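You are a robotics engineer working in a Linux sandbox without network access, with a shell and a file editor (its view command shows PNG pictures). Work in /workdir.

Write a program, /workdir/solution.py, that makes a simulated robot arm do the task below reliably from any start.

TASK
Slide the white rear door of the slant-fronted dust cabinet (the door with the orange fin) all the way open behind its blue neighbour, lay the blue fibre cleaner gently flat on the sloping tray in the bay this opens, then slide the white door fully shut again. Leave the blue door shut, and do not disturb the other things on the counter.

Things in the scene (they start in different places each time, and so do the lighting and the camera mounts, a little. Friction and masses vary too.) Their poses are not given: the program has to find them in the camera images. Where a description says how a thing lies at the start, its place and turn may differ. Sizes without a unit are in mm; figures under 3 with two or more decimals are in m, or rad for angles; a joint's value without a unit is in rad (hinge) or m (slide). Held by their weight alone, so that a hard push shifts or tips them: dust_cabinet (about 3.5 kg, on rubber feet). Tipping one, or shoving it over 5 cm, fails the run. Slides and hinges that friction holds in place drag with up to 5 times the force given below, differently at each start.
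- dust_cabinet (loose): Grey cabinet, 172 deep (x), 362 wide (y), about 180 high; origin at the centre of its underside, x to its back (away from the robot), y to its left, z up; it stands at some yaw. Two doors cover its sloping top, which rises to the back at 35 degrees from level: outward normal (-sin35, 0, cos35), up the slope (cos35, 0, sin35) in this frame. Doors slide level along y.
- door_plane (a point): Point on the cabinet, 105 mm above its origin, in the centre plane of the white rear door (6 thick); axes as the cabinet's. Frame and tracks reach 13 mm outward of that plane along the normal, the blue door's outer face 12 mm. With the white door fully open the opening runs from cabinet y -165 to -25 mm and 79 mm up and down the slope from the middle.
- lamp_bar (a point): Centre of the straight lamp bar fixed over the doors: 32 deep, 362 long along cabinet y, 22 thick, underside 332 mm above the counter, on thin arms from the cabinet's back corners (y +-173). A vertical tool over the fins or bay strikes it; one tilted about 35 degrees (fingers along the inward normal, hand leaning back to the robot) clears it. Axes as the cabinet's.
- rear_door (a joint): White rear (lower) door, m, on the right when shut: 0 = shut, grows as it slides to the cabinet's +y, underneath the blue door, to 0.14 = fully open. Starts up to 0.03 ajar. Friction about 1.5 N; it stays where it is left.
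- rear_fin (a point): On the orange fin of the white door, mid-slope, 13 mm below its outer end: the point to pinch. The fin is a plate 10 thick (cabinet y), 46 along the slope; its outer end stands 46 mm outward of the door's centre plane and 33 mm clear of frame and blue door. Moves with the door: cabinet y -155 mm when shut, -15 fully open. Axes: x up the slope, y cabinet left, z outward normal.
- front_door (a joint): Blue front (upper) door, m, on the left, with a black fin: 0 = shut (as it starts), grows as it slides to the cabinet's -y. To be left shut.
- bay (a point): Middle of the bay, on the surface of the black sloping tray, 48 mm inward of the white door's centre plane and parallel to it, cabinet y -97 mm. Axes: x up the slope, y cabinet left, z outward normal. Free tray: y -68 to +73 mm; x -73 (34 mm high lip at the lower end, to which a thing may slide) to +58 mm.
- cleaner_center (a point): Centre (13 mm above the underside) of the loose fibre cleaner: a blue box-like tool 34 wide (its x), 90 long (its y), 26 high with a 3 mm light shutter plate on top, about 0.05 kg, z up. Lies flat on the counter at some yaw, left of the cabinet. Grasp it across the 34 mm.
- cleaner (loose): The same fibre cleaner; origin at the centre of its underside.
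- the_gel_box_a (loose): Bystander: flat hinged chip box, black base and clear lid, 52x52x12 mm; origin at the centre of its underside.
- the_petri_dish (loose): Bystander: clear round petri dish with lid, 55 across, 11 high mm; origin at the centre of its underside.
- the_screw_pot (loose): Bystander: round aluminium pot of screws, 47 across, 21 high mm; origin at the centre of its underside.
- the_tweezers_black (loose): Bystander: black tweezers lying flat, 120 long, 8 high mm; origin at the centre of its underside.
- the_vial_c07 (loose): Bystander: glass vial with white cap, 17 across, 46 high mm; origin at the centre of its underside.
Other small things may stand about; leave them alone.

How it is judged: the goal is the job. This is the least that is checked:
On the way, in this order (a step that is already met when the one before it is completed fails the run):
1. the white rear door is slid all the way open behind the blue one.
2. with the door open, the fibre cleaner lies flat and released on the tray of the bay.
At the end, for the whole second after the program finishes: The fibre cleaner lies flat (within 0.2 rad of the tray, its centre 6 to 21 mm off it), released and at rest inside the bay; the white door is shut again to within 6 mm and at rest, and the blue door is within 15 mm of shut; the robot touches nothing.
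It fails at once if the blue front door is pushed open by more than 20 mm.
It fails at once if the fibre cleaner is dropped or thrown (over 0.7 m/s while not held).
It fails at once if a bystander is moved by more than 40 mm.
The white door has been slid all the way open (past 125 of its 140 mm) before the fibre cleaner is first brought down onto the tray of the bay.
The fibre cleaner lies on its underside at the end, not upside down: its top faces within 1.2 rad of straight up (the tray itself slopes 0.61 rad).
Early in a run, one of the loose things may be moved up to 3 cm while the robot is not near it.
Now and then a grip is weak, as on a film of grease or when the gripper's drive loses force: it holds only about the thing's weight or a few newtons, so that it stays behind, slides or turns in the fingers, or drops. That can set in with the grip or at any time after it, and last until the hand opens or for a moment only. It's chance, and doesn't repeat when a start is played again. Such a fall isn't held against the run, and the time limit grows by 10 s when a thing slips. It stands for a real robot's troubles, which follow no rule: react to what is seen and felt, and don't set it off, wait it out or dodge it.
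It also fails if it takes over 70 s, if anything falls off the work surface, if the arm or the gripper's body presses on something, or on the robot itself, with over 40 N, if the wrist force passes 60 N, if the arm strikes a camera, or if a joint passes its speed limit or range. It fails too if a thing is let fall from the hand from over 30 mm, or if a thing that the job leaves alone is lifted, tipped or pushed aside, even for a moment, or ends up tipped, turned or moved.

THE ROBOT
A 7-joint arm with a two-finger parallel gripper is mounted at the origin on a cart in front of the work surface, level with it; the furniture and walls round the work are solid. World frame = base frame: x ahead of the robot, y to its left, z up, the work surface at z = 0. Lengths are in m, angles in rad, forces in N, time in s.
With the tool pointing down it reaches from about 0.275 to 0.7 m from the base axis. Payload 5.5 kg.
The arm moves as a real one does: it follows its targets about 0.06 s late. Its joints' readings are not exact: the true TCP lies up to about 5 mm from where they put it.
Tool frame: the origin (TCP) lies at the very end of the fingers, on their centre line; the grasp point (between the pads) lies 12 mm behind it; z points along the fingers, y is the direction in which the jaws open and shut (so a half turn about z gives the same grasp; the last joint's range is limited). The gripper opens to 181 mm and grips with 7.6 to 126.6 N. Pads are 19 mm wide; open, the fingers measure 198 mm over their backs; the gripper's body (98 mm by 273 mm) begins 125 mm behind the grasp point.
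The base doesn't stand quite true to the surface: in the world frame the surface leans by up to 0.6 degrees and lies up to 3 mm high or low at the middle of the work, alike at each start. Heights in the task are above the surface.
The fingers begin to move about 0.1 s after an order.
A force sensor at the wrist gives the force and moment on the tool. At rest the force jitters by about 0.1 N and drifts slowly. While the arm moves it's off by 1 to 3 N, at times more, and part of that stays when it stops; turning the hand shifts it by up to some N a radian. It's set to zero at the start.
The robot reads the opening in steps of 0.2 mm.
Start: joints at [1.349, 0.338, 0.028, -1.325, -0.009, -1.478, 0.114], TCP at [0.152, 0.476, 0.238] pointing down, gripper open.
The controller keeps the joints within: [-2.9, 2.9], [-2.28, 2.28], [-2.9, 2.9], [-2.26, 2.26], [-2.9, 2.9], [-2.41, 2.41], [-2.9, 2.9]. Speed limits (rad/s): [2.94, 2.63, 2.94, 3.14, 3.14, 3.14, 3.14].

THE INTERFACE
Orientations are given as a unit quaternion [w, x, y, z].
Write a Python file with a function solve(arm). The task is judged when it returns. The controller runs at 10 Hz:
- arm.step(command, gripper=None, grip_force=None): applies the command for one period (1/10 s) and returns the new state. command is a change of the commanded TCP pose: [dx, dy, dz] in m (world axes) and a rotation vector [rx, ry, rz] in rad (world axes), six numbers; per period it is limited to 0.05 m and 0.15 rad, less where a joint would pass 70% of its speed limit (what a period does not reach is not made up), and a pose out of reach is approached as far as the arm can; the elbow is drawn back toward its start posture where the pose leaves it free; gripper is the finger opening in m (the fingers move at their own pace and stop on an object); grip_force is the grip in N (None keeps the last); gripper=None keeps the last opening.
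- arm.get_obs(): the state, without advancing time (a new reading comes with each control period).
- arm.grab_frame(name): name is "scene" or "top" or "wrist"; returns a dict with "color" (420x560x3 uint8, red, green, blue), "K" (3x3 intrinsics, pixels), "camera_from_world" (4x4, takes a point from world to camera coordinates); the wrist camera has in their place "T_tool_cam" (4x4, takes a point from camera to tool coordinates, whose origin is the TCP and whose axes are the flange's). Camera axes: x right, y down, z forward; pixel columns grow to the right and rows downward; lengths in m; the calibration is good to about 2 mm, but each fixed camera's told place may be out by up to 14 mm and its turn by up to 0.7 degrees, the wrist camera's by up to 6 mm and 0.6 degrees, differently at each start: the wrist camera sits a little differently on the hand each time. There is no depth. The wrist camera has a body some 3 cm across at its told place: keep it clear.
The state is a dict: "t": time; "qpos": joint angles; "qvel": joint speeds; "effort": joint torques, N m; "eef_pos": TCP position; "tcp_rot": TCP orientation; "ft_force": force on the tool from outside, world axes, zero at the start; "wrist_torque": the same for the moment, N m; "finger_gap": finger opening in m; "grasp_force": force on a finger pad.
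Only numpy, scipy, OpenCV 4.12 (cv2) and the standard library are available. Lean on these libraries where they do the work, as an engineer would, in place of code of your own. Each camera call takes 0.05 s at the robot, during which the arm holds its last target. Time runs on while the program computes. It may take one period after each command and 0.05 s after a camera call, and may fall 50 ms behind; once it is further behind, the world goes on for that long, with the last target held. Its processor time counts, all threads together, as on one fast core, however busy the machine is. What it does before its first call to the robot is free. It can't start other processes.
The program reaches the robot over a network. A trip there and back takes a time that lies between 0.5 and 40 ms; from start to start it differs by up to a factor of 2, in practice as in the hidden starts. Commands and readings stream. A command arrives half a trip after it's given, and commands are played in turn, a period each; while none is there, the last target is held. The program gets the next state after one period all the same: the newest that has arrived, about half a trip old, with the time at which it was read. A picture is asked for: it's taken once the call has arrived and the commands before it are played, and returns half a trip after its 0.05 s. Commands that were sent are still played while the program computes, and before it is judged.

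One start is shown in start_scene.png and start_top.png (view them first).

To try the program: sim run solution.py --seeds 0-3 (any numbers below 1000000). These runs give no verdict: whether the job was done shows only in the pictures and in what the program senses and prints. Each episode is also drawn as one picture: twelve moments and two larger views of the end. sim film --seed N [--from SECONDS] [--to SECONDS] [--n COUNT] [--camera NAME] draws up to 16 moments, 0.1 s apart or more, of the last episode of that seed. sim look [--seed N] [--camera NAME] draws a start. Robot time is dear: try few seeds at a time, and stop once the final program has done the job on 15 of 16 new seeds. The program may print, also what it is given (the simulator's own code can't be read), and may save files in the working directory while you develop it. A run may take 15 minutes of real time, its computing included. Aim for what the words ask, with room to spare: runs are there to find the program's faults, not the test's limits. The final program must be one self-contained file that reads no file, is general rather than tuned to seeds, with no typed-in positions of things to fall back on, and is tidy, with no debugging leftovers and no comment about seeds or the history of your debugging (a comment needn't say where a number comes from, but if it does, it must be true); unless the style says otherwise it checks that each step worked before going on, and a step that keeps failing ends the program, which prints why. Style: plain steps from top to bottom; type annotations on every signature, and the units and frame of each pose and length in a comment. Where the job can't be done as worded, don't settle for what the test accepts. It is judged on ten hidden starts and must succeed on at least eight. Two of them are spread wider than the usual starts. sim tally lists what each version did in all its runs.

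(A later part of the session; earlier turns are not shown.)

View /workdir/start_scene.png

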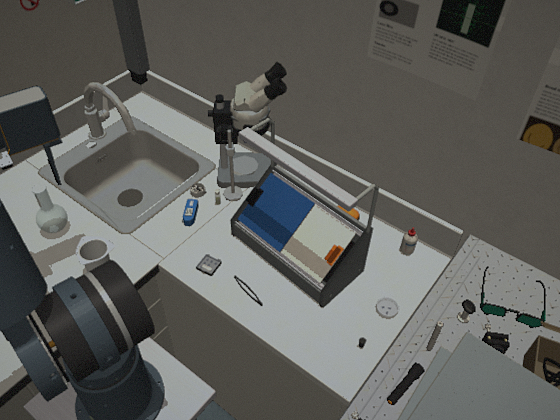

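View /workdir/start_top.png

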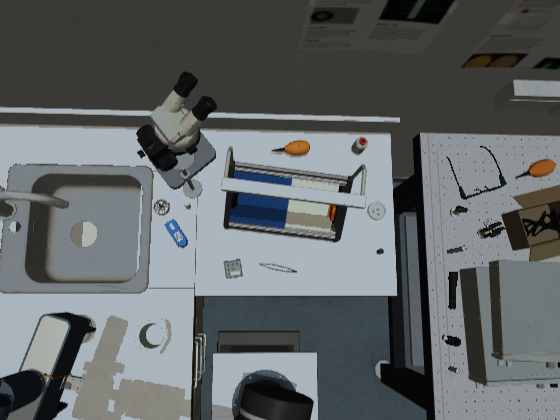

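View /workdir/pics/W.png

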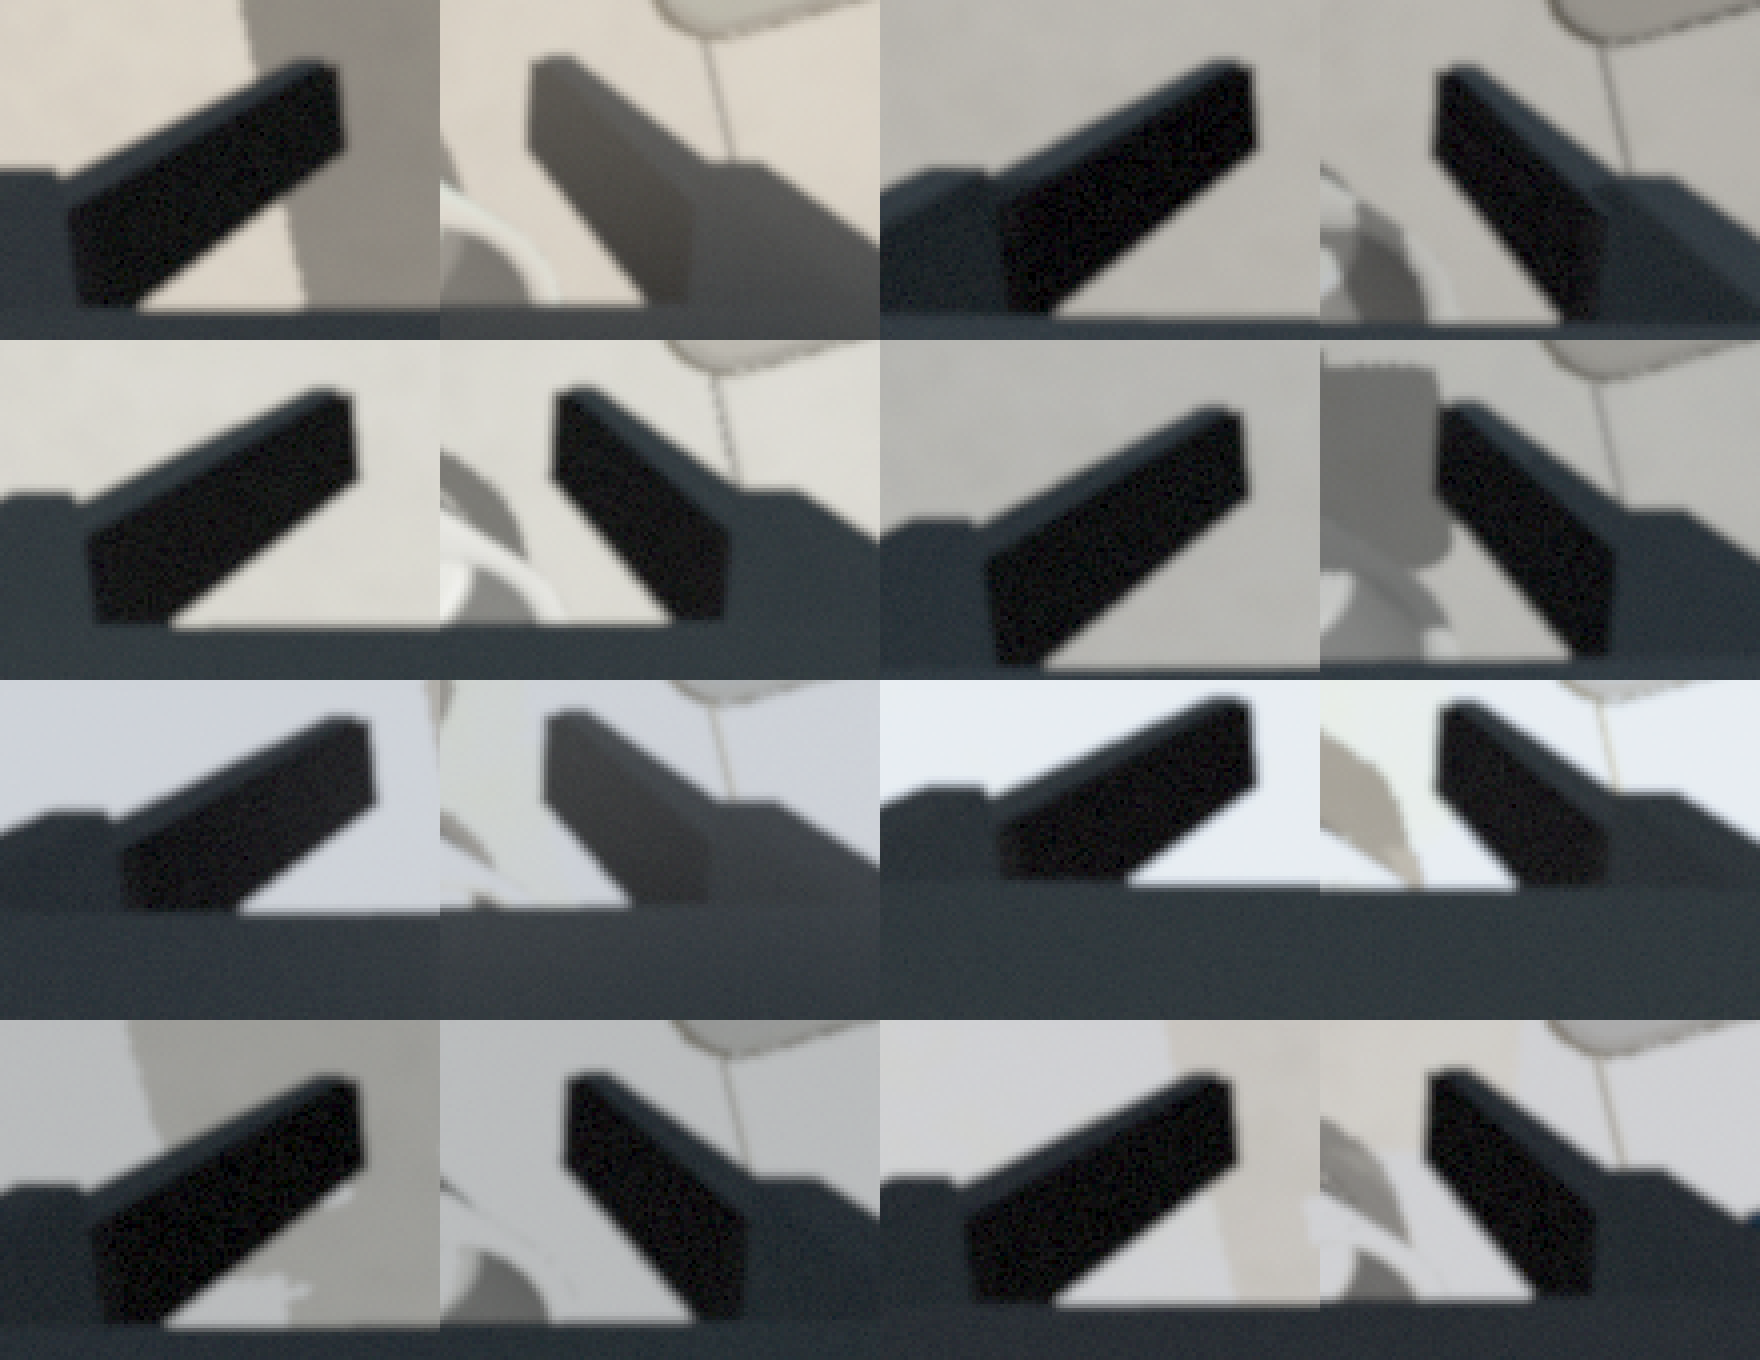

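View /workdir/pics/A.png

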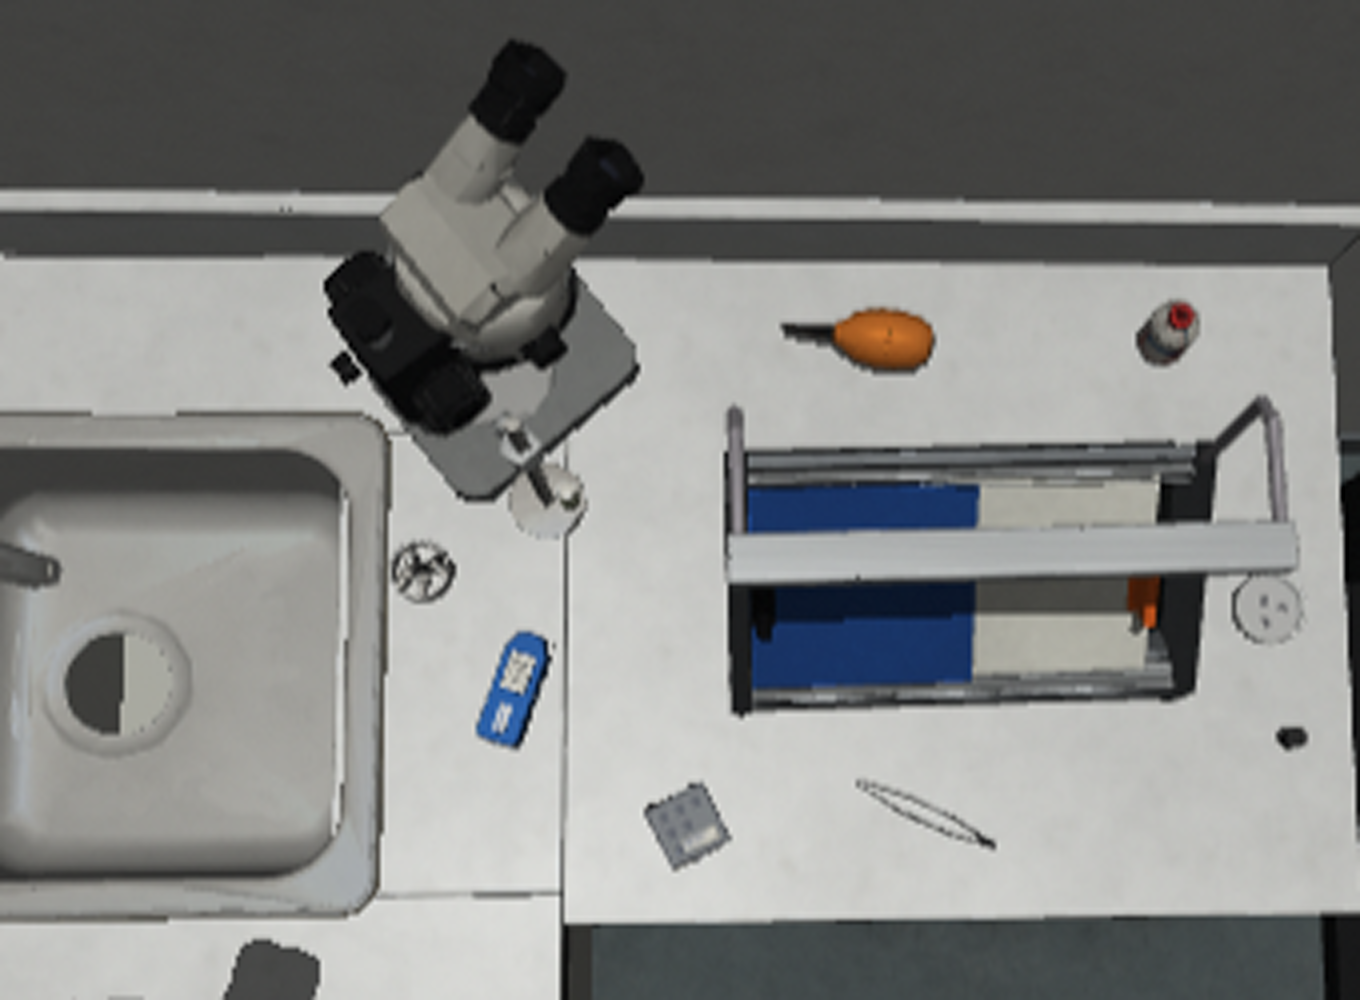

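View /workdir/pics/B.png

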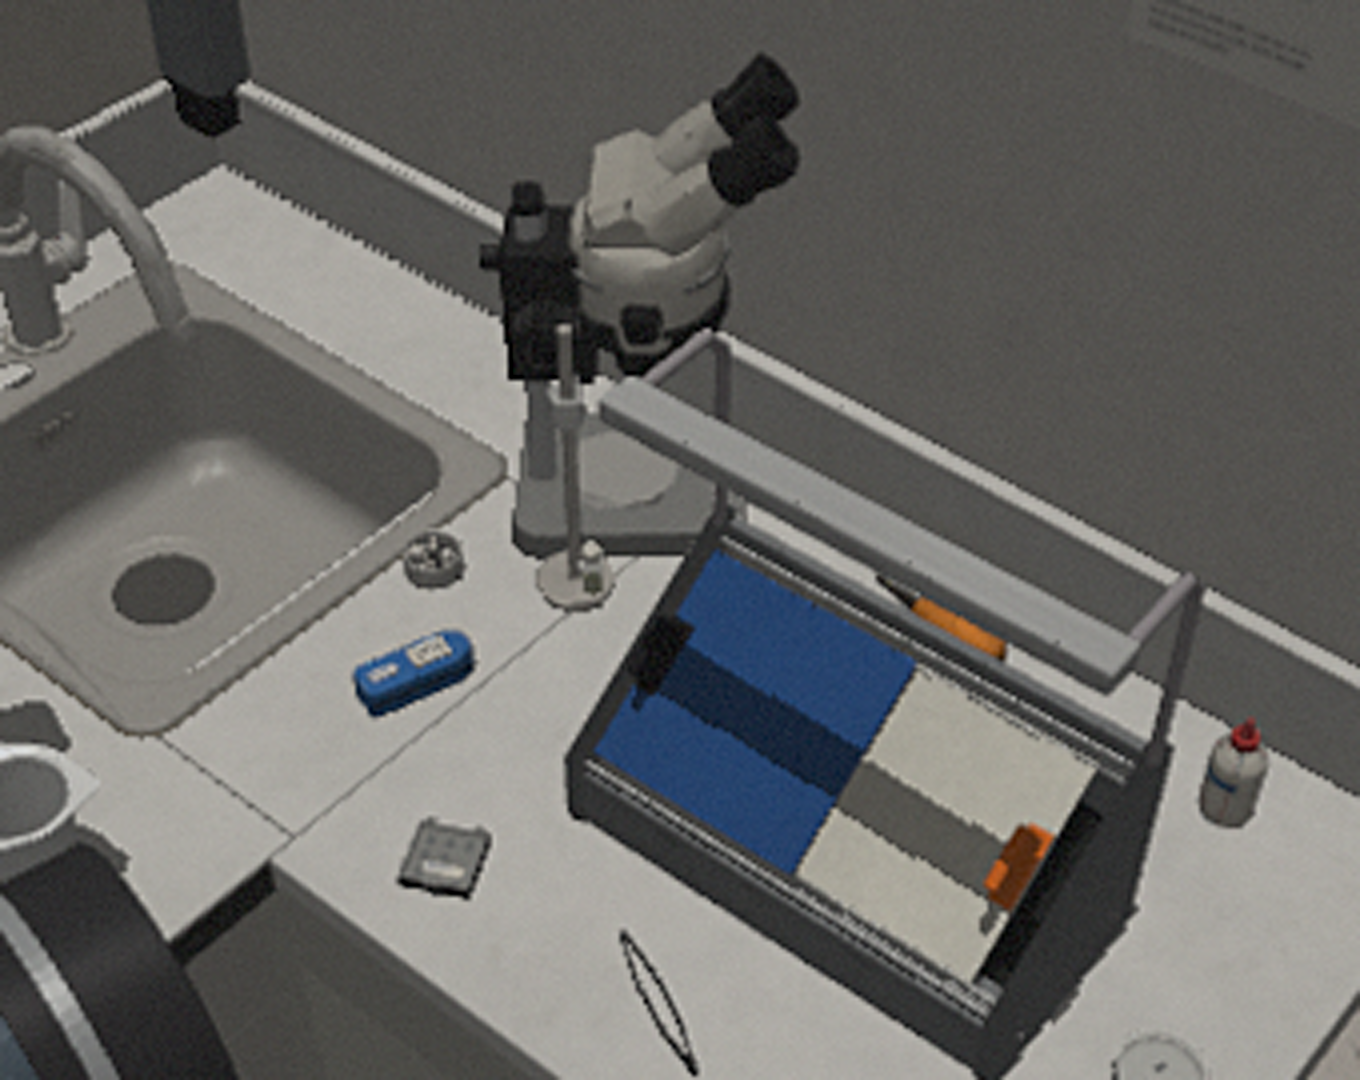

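```bash
cd /workdir; cat > dev/m3.py <<'E'
import pickle,glob,cv2,numpy as np
np.set_printoptions(precision=4,suppress=True)
fs=sorted(glob.glob('data/s*.pkl'))
d=pickle.load(open(fs[2],'rb'))
P=lambda c:c['K']@c['camera_from_world'][:3]
def tri(a,b):
    a=(np.array(a)+.5)/4-.5+[60,60];b=(np.array(b)+.5)/4-.5+[100,50]
    X=cv2.triangulatePoints(P(d['top']),P(d['scene']),a[:,None],b[:,None])[:,0];return X[:3]/X[3]
for n,a,b in [('blue TL',(748,488),(720,548)),('blue TR',(980,485),(917,660)),('blue BR',(972,682),(797,874)),('blue BL',(752,687),(594,750)),
 ('lamp L front',(729,578),(603,400)),('lamp R front',(1297,563),(1108,672)),('lamp R back',(1295,522),(1135,648)),('armtop L',(735,410),(718,335)),('armtop R',(1266,400),(1190,580)),
 ('stand top',(507,420),(565,328)),('stand base',(548,503),(574,580)),('cleaner',(514,688),(415,663)),('mic knob',(455,395),(548,325)),('mic post',(370,315),(527,190)),('eye',(610,165),(770,140)),('faucet',(50,570),(175,322)),('foot L',(742,712),(578,815)),('foot R',(1172,700),(990,1075))]:
    print(n,tri(a,b))
for f in fs:
    d=pickle.load(open(f,'rb'));c=d['top']
    h=cv2.cvtColor(c['color'],cv2.COLOR_RGB2HSV)
    m=cv2.inRange(h,(98,110,25),(120,255,255))
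    n,l,s,ce=cv2.connectedComponentsWithStats(m)
    T=np.linalg.inv(c['camera_from_world'])
    o=[]
    for i in range(1,n):
        if s[i,4]>80:
            r=T[:3,:3]@np.linalg.inv(c['K'])@[*ce[i],1];z=.025 if s[i,4]<300 else .11
            o.append((int(s[i,4]),(T[:3,3]+r*(z-T[2,3])/r[2]).round(3)[:2].tolist(),np.median(h[l==i],0).tolist()))
    print(o)
E
python3 dev/m3.py
```

```text
blue TL [0.629  0.0661 0.1695]
blue TR [ 0.6295 -0.1017  0.1745]
blue BR [ 0.4978 -0.1075  0.0812]
blue BL [0.4931 0.0627 0.0796]
lamp L front [0.5306 0.08   0.3569]
lamp R front [ 0.537  -0.2753  0.3637]
lamp R back [ 0.5639 -0.2759  0.361 ]
armtop L [0.6398 0.0778 0.3428]
armtop R [ 0.6475 -0.2649  0.3426]
stand top [0.6552 0.2294 0.2598]
stand base [0.6481 0.2244 0.0205]
cleaner [0.4988 0.2471 0.0321]
mic knob [0.6805 0.2698 0.2267]
mic post [0.712  0.3143 0.3062]
eye [0.7874 0.1557 0.38  ]
faucet [0.5704 0.5673 0.1411]
foot L [0.4808 0.0695 0.015 ]
foot R [ 0.4878 -0.2747  0.0267]
[(599, [0.637, 0.07], [108.0, 186.0, 90.0]), (1401, [0.54, 0.055], [108.0, 186.0, 50.0]), (202, [0.514, 0.296], [106.0, 179.0, 136.0])]
[(447, [0.671, -0.013], [109.0, 190.0, 90.0]), (1485, [0.57, -0.003], [109.0, 191.0, 92.0]), (195, [0.527, 0.266], [107.0, 181.0, 158.0])]
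[(631, [0.631, -0.024], [109.0, 194.0, 101.0]), (1307, [0.532, -0.027], [109.0, 194.0, 99.0]), (207, [0.501, 0.245], [108.0, 184.0, 161.0])]
[(382, [0.691, -0.023], [109.0, 190.0, 101.0]), (1580, [0.59, -0.009], [109.0, 190.0, 97.0]), (213, [0.49, 0.315], [107.0, 183.0, 154.0])]
[(377, [0.688, 0.005], [108.0, 190.0, 131.0]), (1633, [0.587, 0.015], [108.0, 190.0, 124.0]), (210, [0.427, 0.193], [106.0, 180.0, 201.0])]
[(435, [0.662, 0.029], [109.0, 190.0, 125.0]), (1499, [0.561, 0.031], [109.0, 190.0, 121.0]), (201, [0.473, 0.263], [106.0, 177.0, 191.0])]
[(436, [0.679, -0.027], [110.0, 148.0, 96.0]), (1390, [0.579, -0.037], [110.0, 144.0, 90.0]), (196, [0.567, 0.281], [108.0, 166.0, 171.0])]
[(506, [0.682, 0.037], [109.0, 194.0, 98.0]), (1546, [0.581, 0.041], [109.0, 195.0, 82.0]), (226, [0.423, 0.266], [107.0, 185.0, 164.0])]
```

```bash
cd /workdir; cat > dev/ex.py <<'E'
import pickle, numpy as np
from scipy.spatial.transform import Rotation as R
def solve(arm):
    log=[];fr=[]
    o=arm.get_obs()
    st={'p':o['eef_pos'].copy(),'R':R.from_quat(o['tcp_rot'],scalar_first=True)}
    def step(c,g=None):
        o=arm.step(c,gripper=g);log.append((c,o));return o
    def move(p,Rg,g=None,v=0.25,w=0.8):
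        d=np.array(p)-st['p'];rv=(Rg*st['R'].inv()).as_rotvec()
        n=int(max(3,1.5*np.linalg.norm(d)/v*10,1.5*np.linalg.norm(rv)/w*10))
        u=np.linspace(0,1,n+1);s=np.diff(3*u**2-2*u**3)
        for k in s: step(np.r_[d*k,rv*k],g)
        for _ in range(4): o=step(np.zeros(6))
        st['p']=o['eef_pos'].copy();st['R']=R.from_quat(o['tcp_rot'],scalar_first=True)
        print(round(o['t'],2),(st['p']-p).round(4),(st['R']*Rg.inv()).as_rotvec().round(3),o['qpos'].round(2),o['ft_force'].round(1))
        fr.append((o,{n:arm.grab_frame(n) for n in ('wrist','scene','top')}))
    down=lambda yaw,t=0:R.from_euler('z',yaw)*R.from_euler('y',-t)*R.from_euler('x',np.pi)
    t=np.radians(35);n=np.array([-np.sin(t),0,np.cos(t)]);up=np.array([np.cos(t),0,np.sin(t)])
    c=np.array([0.562,-0.10,0.105])
    move([0.40,0.28,0.22],down(0.4))
    move([0.47,0.25,0.10],down(-0.3))
    move([0.40,0.22,0.2],down(0,0.3),g=0.06)
    move(c+0.12*n-0.04*up+[0,0.09,0],down(0,t))
    move(c+0.12*n-0.04*up+[0,-0.02,0],down(0,t),g=0.18)
    move(c+0.12*n-0.04*up+[0,-0.15,0],down(0,t),g=0.06)
    move(c+0.08*n-0.01*up+[0,-0.14,0],down(0,t))
    move(c+0.12*n-0.04*up+[0,-0.1,0],down(0.3,t-0.15)*R.from_euler('z',0.3))
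    pickle.dump((log,fr),open('/workdir/data/ex.pkl','wb'))
E
sim run dev/ex.py --seeds 3; python3 - <<'E'
import pickle,glob
import numpy as np,cv2
log,fr=pickle.load(open('data/ex.pkl','rb'))
L=[f['wrist']['color'][...,::-1] for o,f in fr]+[fr[4][1]['scene']['color'][...,::-1]]
cv2.imwrite('pics/X.png',np.vstack([np.hstack(L[i:i+3]) for i in (0,3,6)]))
E
```

```text
seed 3: ran (13.57 s)
  peaks (forces smoothed over 0.04 s; joint_speed as a share of its limit): {'wrist_N': 9.86, 'joint_speed': 0.71}
  printed:
    2.29 [ 0.001   0.0024 -0.0001] [ 0.002 -0.001  0.   ] [ 0.84  0.38 -0.17 -1.35  0.06 -1.42  0.27] [-0.1 -0.3 -0.2]
    4.18 [-0.002  -0.0019 -0.0012] [-0.002  0.004 -0.001] [ 0.7   0.56 -0.18 -1.43  0.1  -1.17  0.81] [-0.  -0.1 -0.6]
    5.58 [ 0.001  -0.0016  0.0005] [-0.001 -0.002 -0.001] [ 1.1   0.08 -0.27 -1.87 -0.24 -0.99  0.94] [ 0.1 -0.2 -0.3]
    7.58 [0.0078 0.0112 0.0121] [0.002 0.033 0.002] [ 1.28 -0.19 -0.81 -2.27 -0.72 -0.58  0.98] [-0.2 -0.3 -0.4]
    8.88 [0.0024 0.0019 0.0014] [-0.     0.002  0.004] [ 1.21 -0.16 -1.12 -2.22 -0.43 -0.4   0.4 ] [-0.2 -0.4 -0.3]
    10.18 [-0.     -0.0035  0.0013] [-0.003 -0.001 -0.005] [ 1.38 -0.39 -1.45 -2.06 -0.56 -0.56  0.21] [-0.2 -0.3 -0.2]
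    11.07 [0.0004 0.0015 0.    ] [ 0.004 -0.001  0.001] [ 1.64 -0.43 -1.59 -2.06 -0.78 -0.54  0.48] [-0.2 -0.3 -0.5]
    12.07 [-0.002   0.0021 -0.0026] [-0.002  0.005  0.005] [ 1.57 -0.54 -1.41 -1.86 -0.53 -0.95  0.28] [-0.  -0.3 -0.3]
seed 3 drawn, picture: /workdir/pics/film_9_3.png
1 run
```

View /workdir/pics/X.png

View /workdir/pics/film_9_3.png

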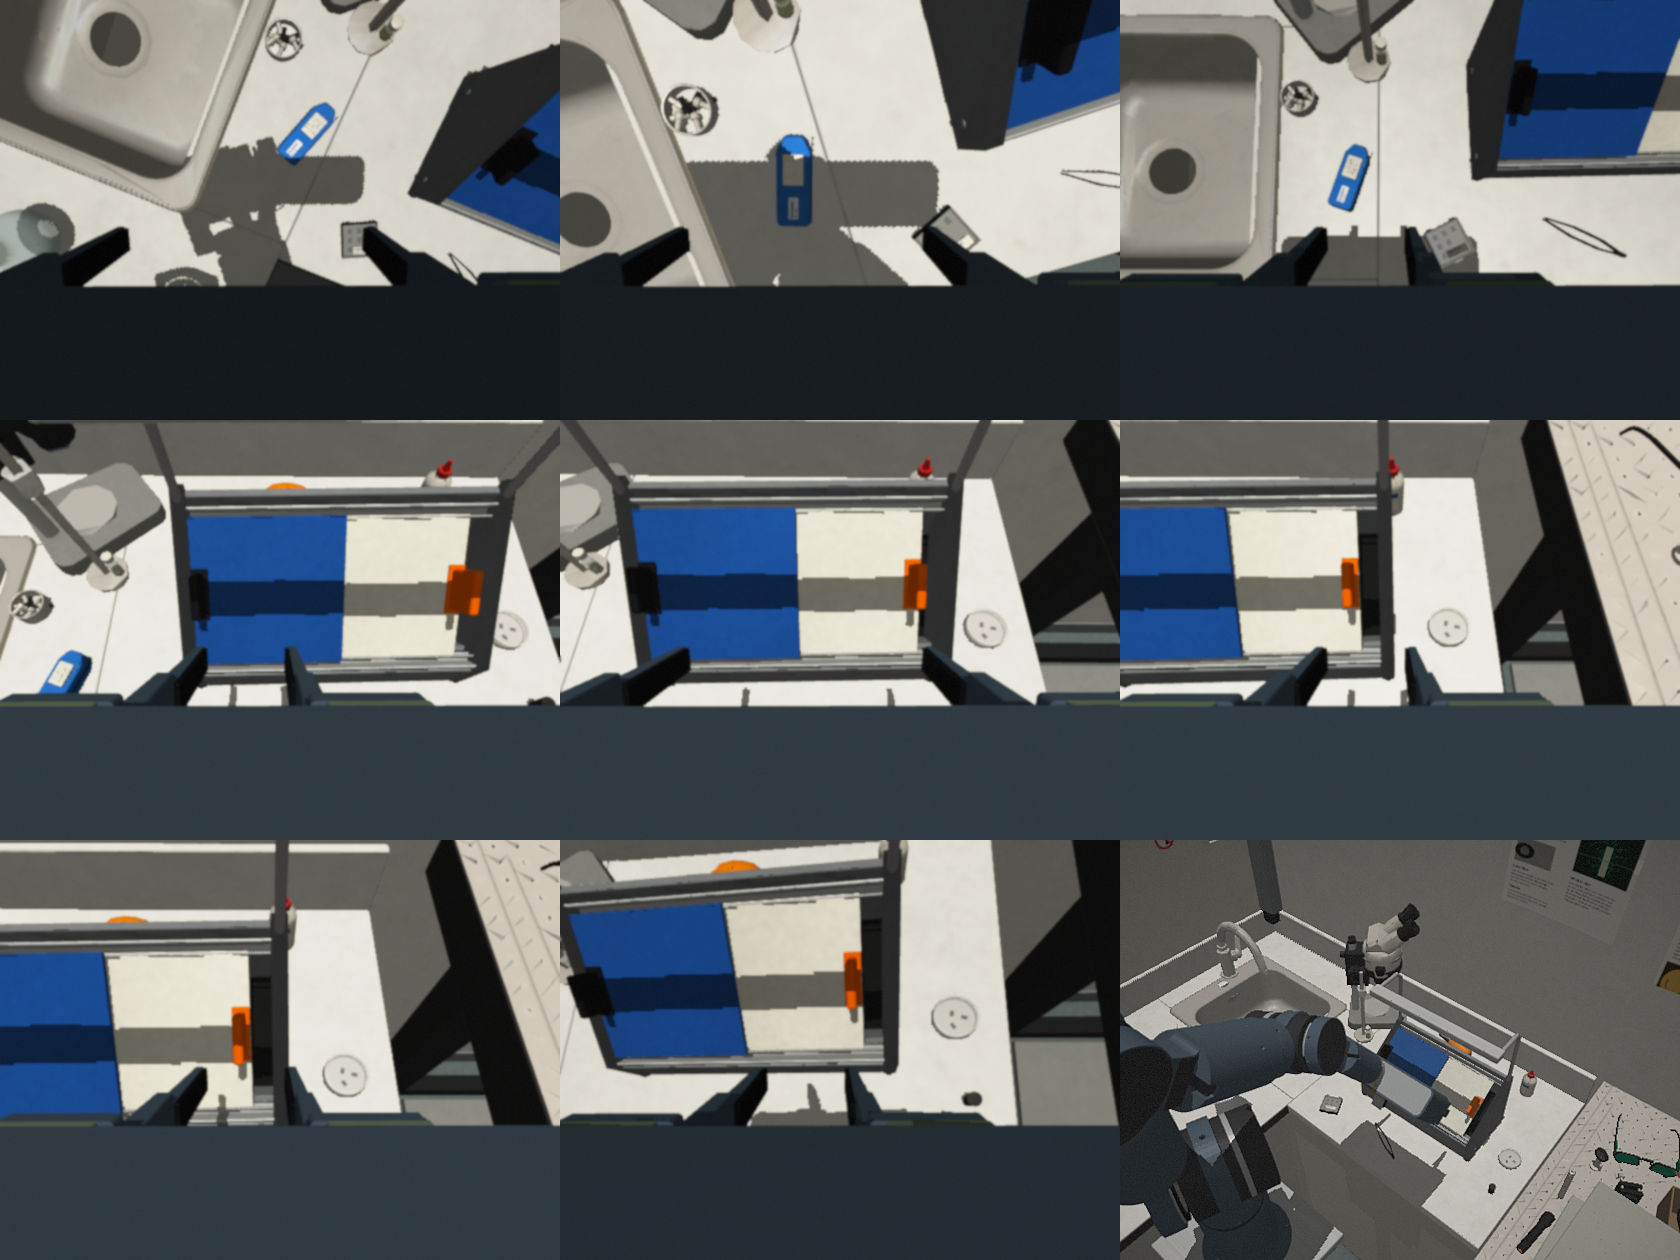

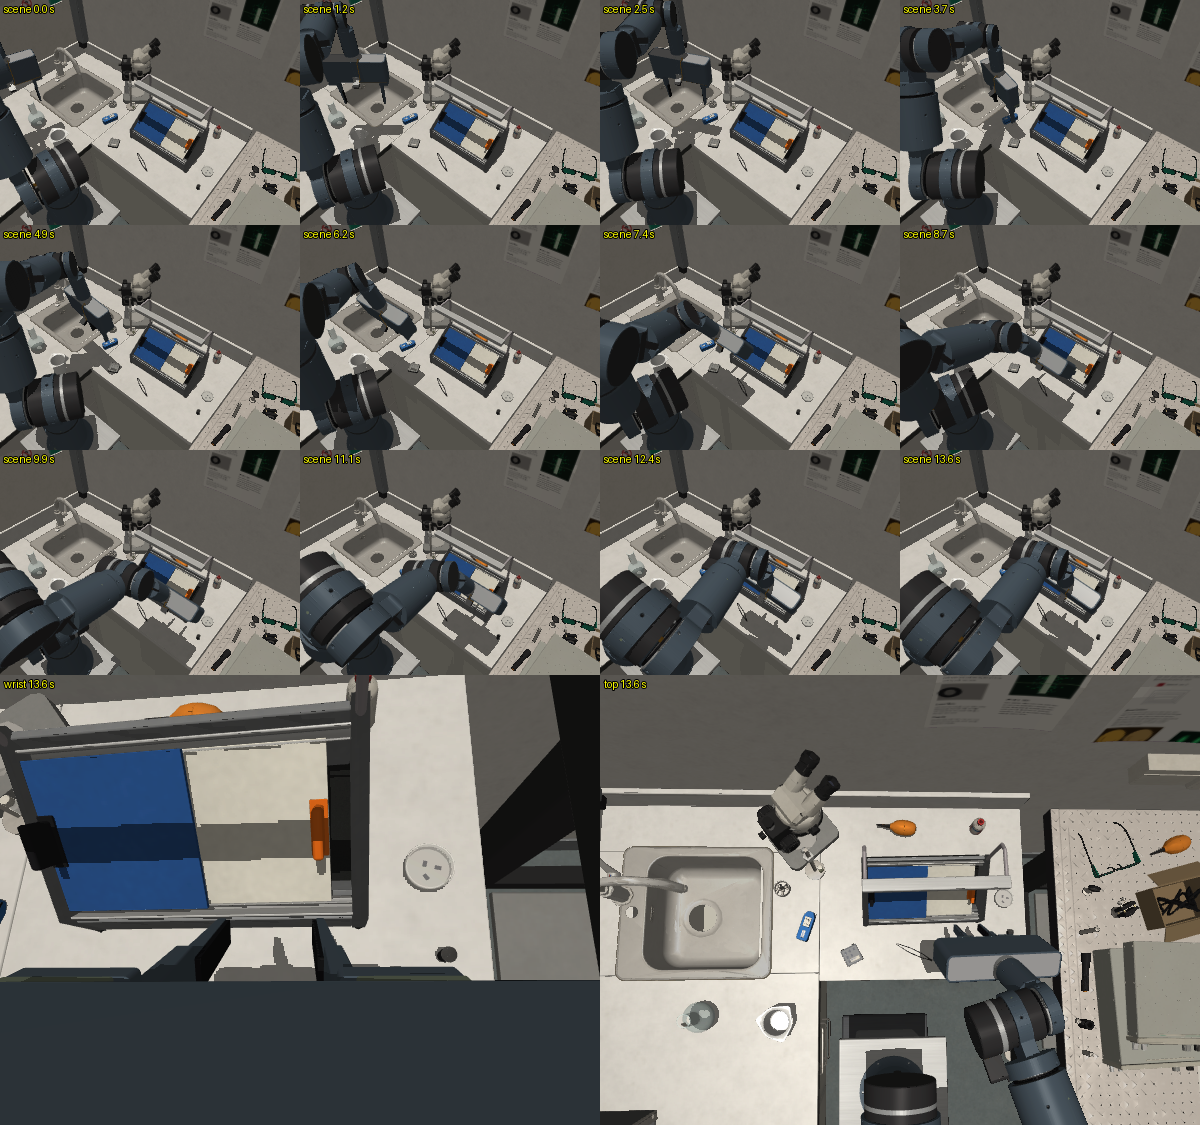

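```bash
cd /workdir; cat > dev/kin.py <<'E'
import pickle,numpy as np
from scipy.spatial.transform import Rotation as R
from scipy.optimize import least_squares
np.set_printoptions(precision=4,suppress=True,linewidth=160)
log,fr=pickle.load(open('data/ex.pkl','rb'))
Q=np.array([o['qpos'] for c,o in log]);P=np.array([o['eef_pos'] for c,o in log]);RR=R.from_quat([o['tcp_rot'] for c,o in log],scalar_first=True)
import itertools
def chain(Q,sg):
    r=R.identity(len(Q));out=[]
    for i in range(7):
        r=r*R.from_rotvec(np.outer(Q[:,i]*sg[i],[0,0,1] if i%2==0 else [0,1,0]));out.append(r)
    return out
best=[]
for sg in itertools.product([1,-1],repeat=7):
    e=chain(Q,sg)[-1].inv()*RR;best.append(((e*e.mean().inv()).magnitude().max(),sg,e.mean().as_rotvec()))
best.sort(key=lambda b:b[0]);print(best[:3])
sg=best[0][1];ch=chain(Q,sg)
A=np.concatenate([np.tile([[0],[0],[1.]],(len(Q),1,1))]+[ch[i].as_matrix() for i in range(7)],2).reshape(-1,22)
keep=[0,1,2,4,6,7,8,10,12,13,14,16,18,19,20,21]
x=np.zeros(22);x[keep]=np.linalg.lstsq(A[:,keep],P.ravel(),rcond=1e-5)[0];print(x[0],x[1:].reshape(7,3),np.abs(A@x-P.ravel()).max())
c=np.cumsum([l[0] for l in log],0)
for i in list(range(0,24))+list(range(50,75)): print(round(log[i][1]['t'],2),(P[i]-P[0]-c[i,:3]).round(4),Q[i].round(2),log[i][1]['ft_force'].round(1),log[i][1]['finger_gap'])
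E
python3 dev/kin.py
```

```text
[(np.float64(8.81838190284062e-16), (1, 1, 1, -1, 1, -1, 1), array([ 0.    , -0.    ,  3.1416])), (np.float64(0.6286397729517178), (1, -1, 1, 1, 1, 1, 1), array([-0.9396,  0.0257,  2.9977])), (np.float64(0.754614181391497), (1, 1, 1, 1, -1, 1, 1), array([-0.9935,  0.569 ,  2.5925]))]
0.3215299999999993 [[-0.      0.0998  0.    ]
 [-0.      0.      0.4307]
 [ 0.     -0.089   0.    ]
 [-0.      0.      0.3528]
 [ 0.     -0.0638  0.    ]
 [ 0.      0.      0.228 ]
 [-0.     -0.      0.228 ]] 9.71445146547012e-16
0.09 [-0.002   0.0016  0.0001] [ 1.35  0.34  0.03 -1.33 -0.01 -1.48  0.11] [ 0.1 -0.2  0. ] 0.180804
0.19 [-0.0062  0.0055  0.0007] [ 1.35  0.34  0.03 -1.33 -0.01 -1.48  0.12] [-1.4  0.5  0.4] 0.180804
0.29 [-0.0077  0.0081  0.0009] [ 1.34  0.34  0.02 -1.33 -0.01 -1.47  0.12] [-1.2  1.  -0.7] 0.180804
0.39 [-0.0084  0.0077  0.0008] [ 1.32  0.33 -0.   -1.35 -0.   -1.47  0.13] [-0.3  0.4 -1. ] 0.180804
0.49 [-0.0091  0.008   0.0014] [ 1.3   0.32 -0.02 -1.36  0.01 -1.46  0.14] [-0.7 -1.   0.2] 0.180804
0.59 [-0.0102  0.0088  0.0017] [ 1.28  0.31 -0.04 -1.37  0.01 -1.45  0.15] [-0.9  1.  -0.1] 0.180804
0.69 [-0.0111  0.0094  0.0017] [ 1.25  0.31 -0.06 -1.39  0.02 -1.45  0.16] [-0.1  0.3  0.1] 0.180804
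0.79 [-0.0117  0.0097  0.0017] [ 1.22  0.31 -0.08 -1.4   0.02 -1.44  0.17] [-0.9  0.4 -1.4] 0.180804
0.89 [-0.012   0.0098  0.0017] [ 1.19  0.31 -0.11 -1.4   0.03 -1.43  0.18] [-0.2  1.6 -1. ] 0.180804
0.99 [-0.0121  0.01    0.0027] [ 1.15  0.3  -0.13 -1.41  0.04 -1.43  0.19] [ 0.2  0.3 -0.7] 0.180804
1.09 [-0.0118  0.0098  0.0044] [ 1.11  0.31 -0.15 -1.41  0.04 -1.43  0.2 ] [ 0.9 -0.3 -0.7] 0.180804
1.19 [-0.0123  0.0078  0.0039] [ 1.07  0.31 -0.16 -1.41  0.05 -1.42  0.21] [ 0.3 -0.8 -0.4] 0.180804
1.29 [-0.0134  0.0048  0.0017] [ 1.03  0.32 -0.18 -1.41  0.06 -1.42  0.21] [-0.1 -0.7 -0.8] 0.180804
1.39 [-0.0126  0.0036  0.0012] [ 0.99  0.33 -0.19 -1.4   0.06 -1.42  0.22] [-0.3 -0.4  0.5] 0.180804
1.49 [-0.0111  0.0027  0.0012] [ 0.95  0.34 -0.2  -1.39  0.07 -1.42  0.23] [ 0.5 -0.3 -1.1] 0.180804
1.59 [-0.0093  0.0015  0.001 ] [ 0.92  0.35 -0.2  -1.38  0.07 -1.42  0.24] [-0.1 -1.5  0.7] 0.180804
1.69 [-0.0068  0.0004  0.0009] [ 0.89  0.36 -0.2  -1.37  0.07 -1.42  0.25] [ 1.2 -0.4  0.3] 0.180804
1.79 [-0.0029 -0.0003  0.0011] [ 0.87  0.37 -0.2  -1.35  0.07 -1.42  0.25] [ 1.  -1.1 -0. ] 0.180804
1.89 [ 0.0009 -0.0025  0.0008] [ 0.85  0.38 -0.2  -1.35  0.07 -1.42  0.26] [ 1.  -1.3 -0.9] 0.180804
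1.99 [ 0.0013 -0.0014  0.0001] [ 0.85  0.38 -0.2  -1.35  0.07 -1.42  0.26] [ 0.3 -0.6 -0.5] 0.180804
2.09 [-0.0004  0.0018 -0.0007] [ 0.85  0.38 -0.18 -1.35  0.07 -1.42  0.26] [-0.4  0.  -0.4] 0.180804
2.19 [ 0.      0.0024 -0.0009] [ 0.84  0.38 -0.18 -1.35  0.07 -1.42  0.27] [-0.2 -0.  -0.8] 0.180804
2.29 [ 0.001   0.0024 -0.0001] [ 0.84  0.38 -0.17 -1.35  0.06 -1.42  0.27] [-0.1 -0.3 -0.2] 0.180804
2.58 [-0.0005  0.0014  0.0027] [ 0.83  0.37 -0.16 -1.35  0.06 -1.42  0.27] [ 0.  -0.1 -0.6] 0.180804
5.48 [-0.0001 -0.0015 -0.0005] [ 1.1   0.08 -0.27 -1.87 -0.24 -0.99  0.94] [ 0.2 -0.5 -0.3] 0.060021
5.58 [ 0.     -0.0011 -0.0008] [ 1.1   0.08 -0.27 -1.87 -0.24 -0.99  0.94] [ 0.1 -0.2 -0.3] 0.060021
5.88 [ 0.      0.0032 -0.0001] [ 1.09  0.08 -0.26 -1.88 -0.24 -0.99  0.94] [-0.1  0.9 -0.1] 0.060021
5.97 [-0.0005  0.0103  0.0006] [ 1.09  0.08 -0.26 -1.89 -0.25 -0.98  0.95] [0.7 1.6 0.2] 0.060021
6.08 [-0.0027  0.0145  0.0003] [ 1.09  0.06 -0.27 -1.92 -0.27 -0.96  0.95] [-0.1  0.6 -0.2] 0.060021
6.17 [-0.0033  0.0165  0.0011] [ 1.09  0.03 -0.29 -1.96 -0.3  -0.93  0.95] [-0.4 -0.4  0.1] 0.060021
6.28 [-0.0035  0.0183  0.0017] [ 1.09 -0.01 -0.31 -2.02 -0.34 -0.89  0.96] [-0.1  0.9 -0.4] 0.060021
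6.38 [-0.0038  0.0197  0.002 ] [ 1.08 -0.04 -0.33 -2.07 -0.38 -0.84  0.96] [-0.1  0.8 -1.1] 0.060021
6.47 [-0.0039  0.0204  0.0023] [ 1.08 -0.08 -0.36 -2.13 -0.44 -0.79  0.97] [-0.2 -0.6  0. ] 0.060021
6.58 [-0.0038  0.0204  0.0026] [ 1.06 -0.12 -0.39 -2.19 -0.49 -0.74  0.97] [-0.3  0.1  0.3] 0.060021
6.67 [-0.0033  0.0197  0.0032] [ 1.06 -0.15 -0.43 -2.24 -0.56 -0.69  0.98] [-0.4  1.1 -0.4] 0.060021
6.78 [-0.004   0.0179  0.0045] [ 1.14 -0.17 -0.54 -2.27 -0.63 -0.66  1.03] [13.7 -1.9  8.4] 0.060021
6.88 [-0.0037  0.0226  0.0076] [ 1.34 -0.2  -0.71 -2.27 -0.72 -0.68  1.1 ] [-1.3  0.4 -0.5] 0.060021
6.97 [-0.0009  0.0214  0.0068] [ 1.46 -0.23 -0.84 -2.27 -0.77 -0.68  1.12] [-2.7  0.1 -4.3] 0.060021
7.08 [0.0049 0.0199 0.0112] [ 1.38 -0.22 -0.83 -2.27 -0.76 -0.63  1.05] [ 0.4 -1.4  0.5] 0.060021
7.17 [0.008  0.0123 0.0127] [ 1.32 -0.2  -0.82 -2.27 -0.74 -0.6   1.01] [ 0.1 -1.4 -0.3] 0.060021
7.28 [0.0083 0.0082 0.0117] [ 1.31 -0.19 -0.82 -2.27 -0.73 -0.59  0.99] [-0.1 -0.7 -0.5] 0.060021
7.38 [0.0079 0.0086 0.0114] [ 1.28 -0.19 -0.81 -2.27 -0.72 -0.58  0.98] [-0.3 -0.5 -0.1] 0.060021
7.47 [0.0079 0.01   0.0114] [ 1.28 -0.19 -0.81 -2.27 -0.72 -0.58  0.98] [-0.1 -0.5 -0.6] 0.060021
7.58 [0.0078 0.0101 0.0113] [ 1.28 -0.19 -0.81 -2.27 -0.72 -0.58  0.98] [-0.2 -0.3 -0.4] 0.060021
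7.88 [0.0081 0.0178 0.0116] [ 1.28 -0.18 -0.81 -2.27 -0.72 -0.58  0.97] [-0.5  0.6 -0.2] 0.060021
7.97 [0.0094 0.0293 0.0125] [ 1.26 -0.18 -0.81 -2.27 -0.7  -0.56  0.92] [-0.4  2.8 -0.3] 0.070395
8.07 [0.0106 0.0345 0.0134] [ 1.19 -0.18 -0.82 -2.27 -0.65 -0.52  0.81] [0.8 0.8 0.3] 0.090649
8.18 [0.0113 0.0352 0.0143] [ 1.11 -0.18 -0.84 -2.26 -0.59 -0.48  0.68] [ 0.2 -0.3 -0.3] 0.112385
8.28 [0.0108 0.0302 0.0141] [ 1.12 -0.18 -0.92 -2.25 -0.54 -0.45  0.58] [-1.2  0.4  0.4] 0.134121
```

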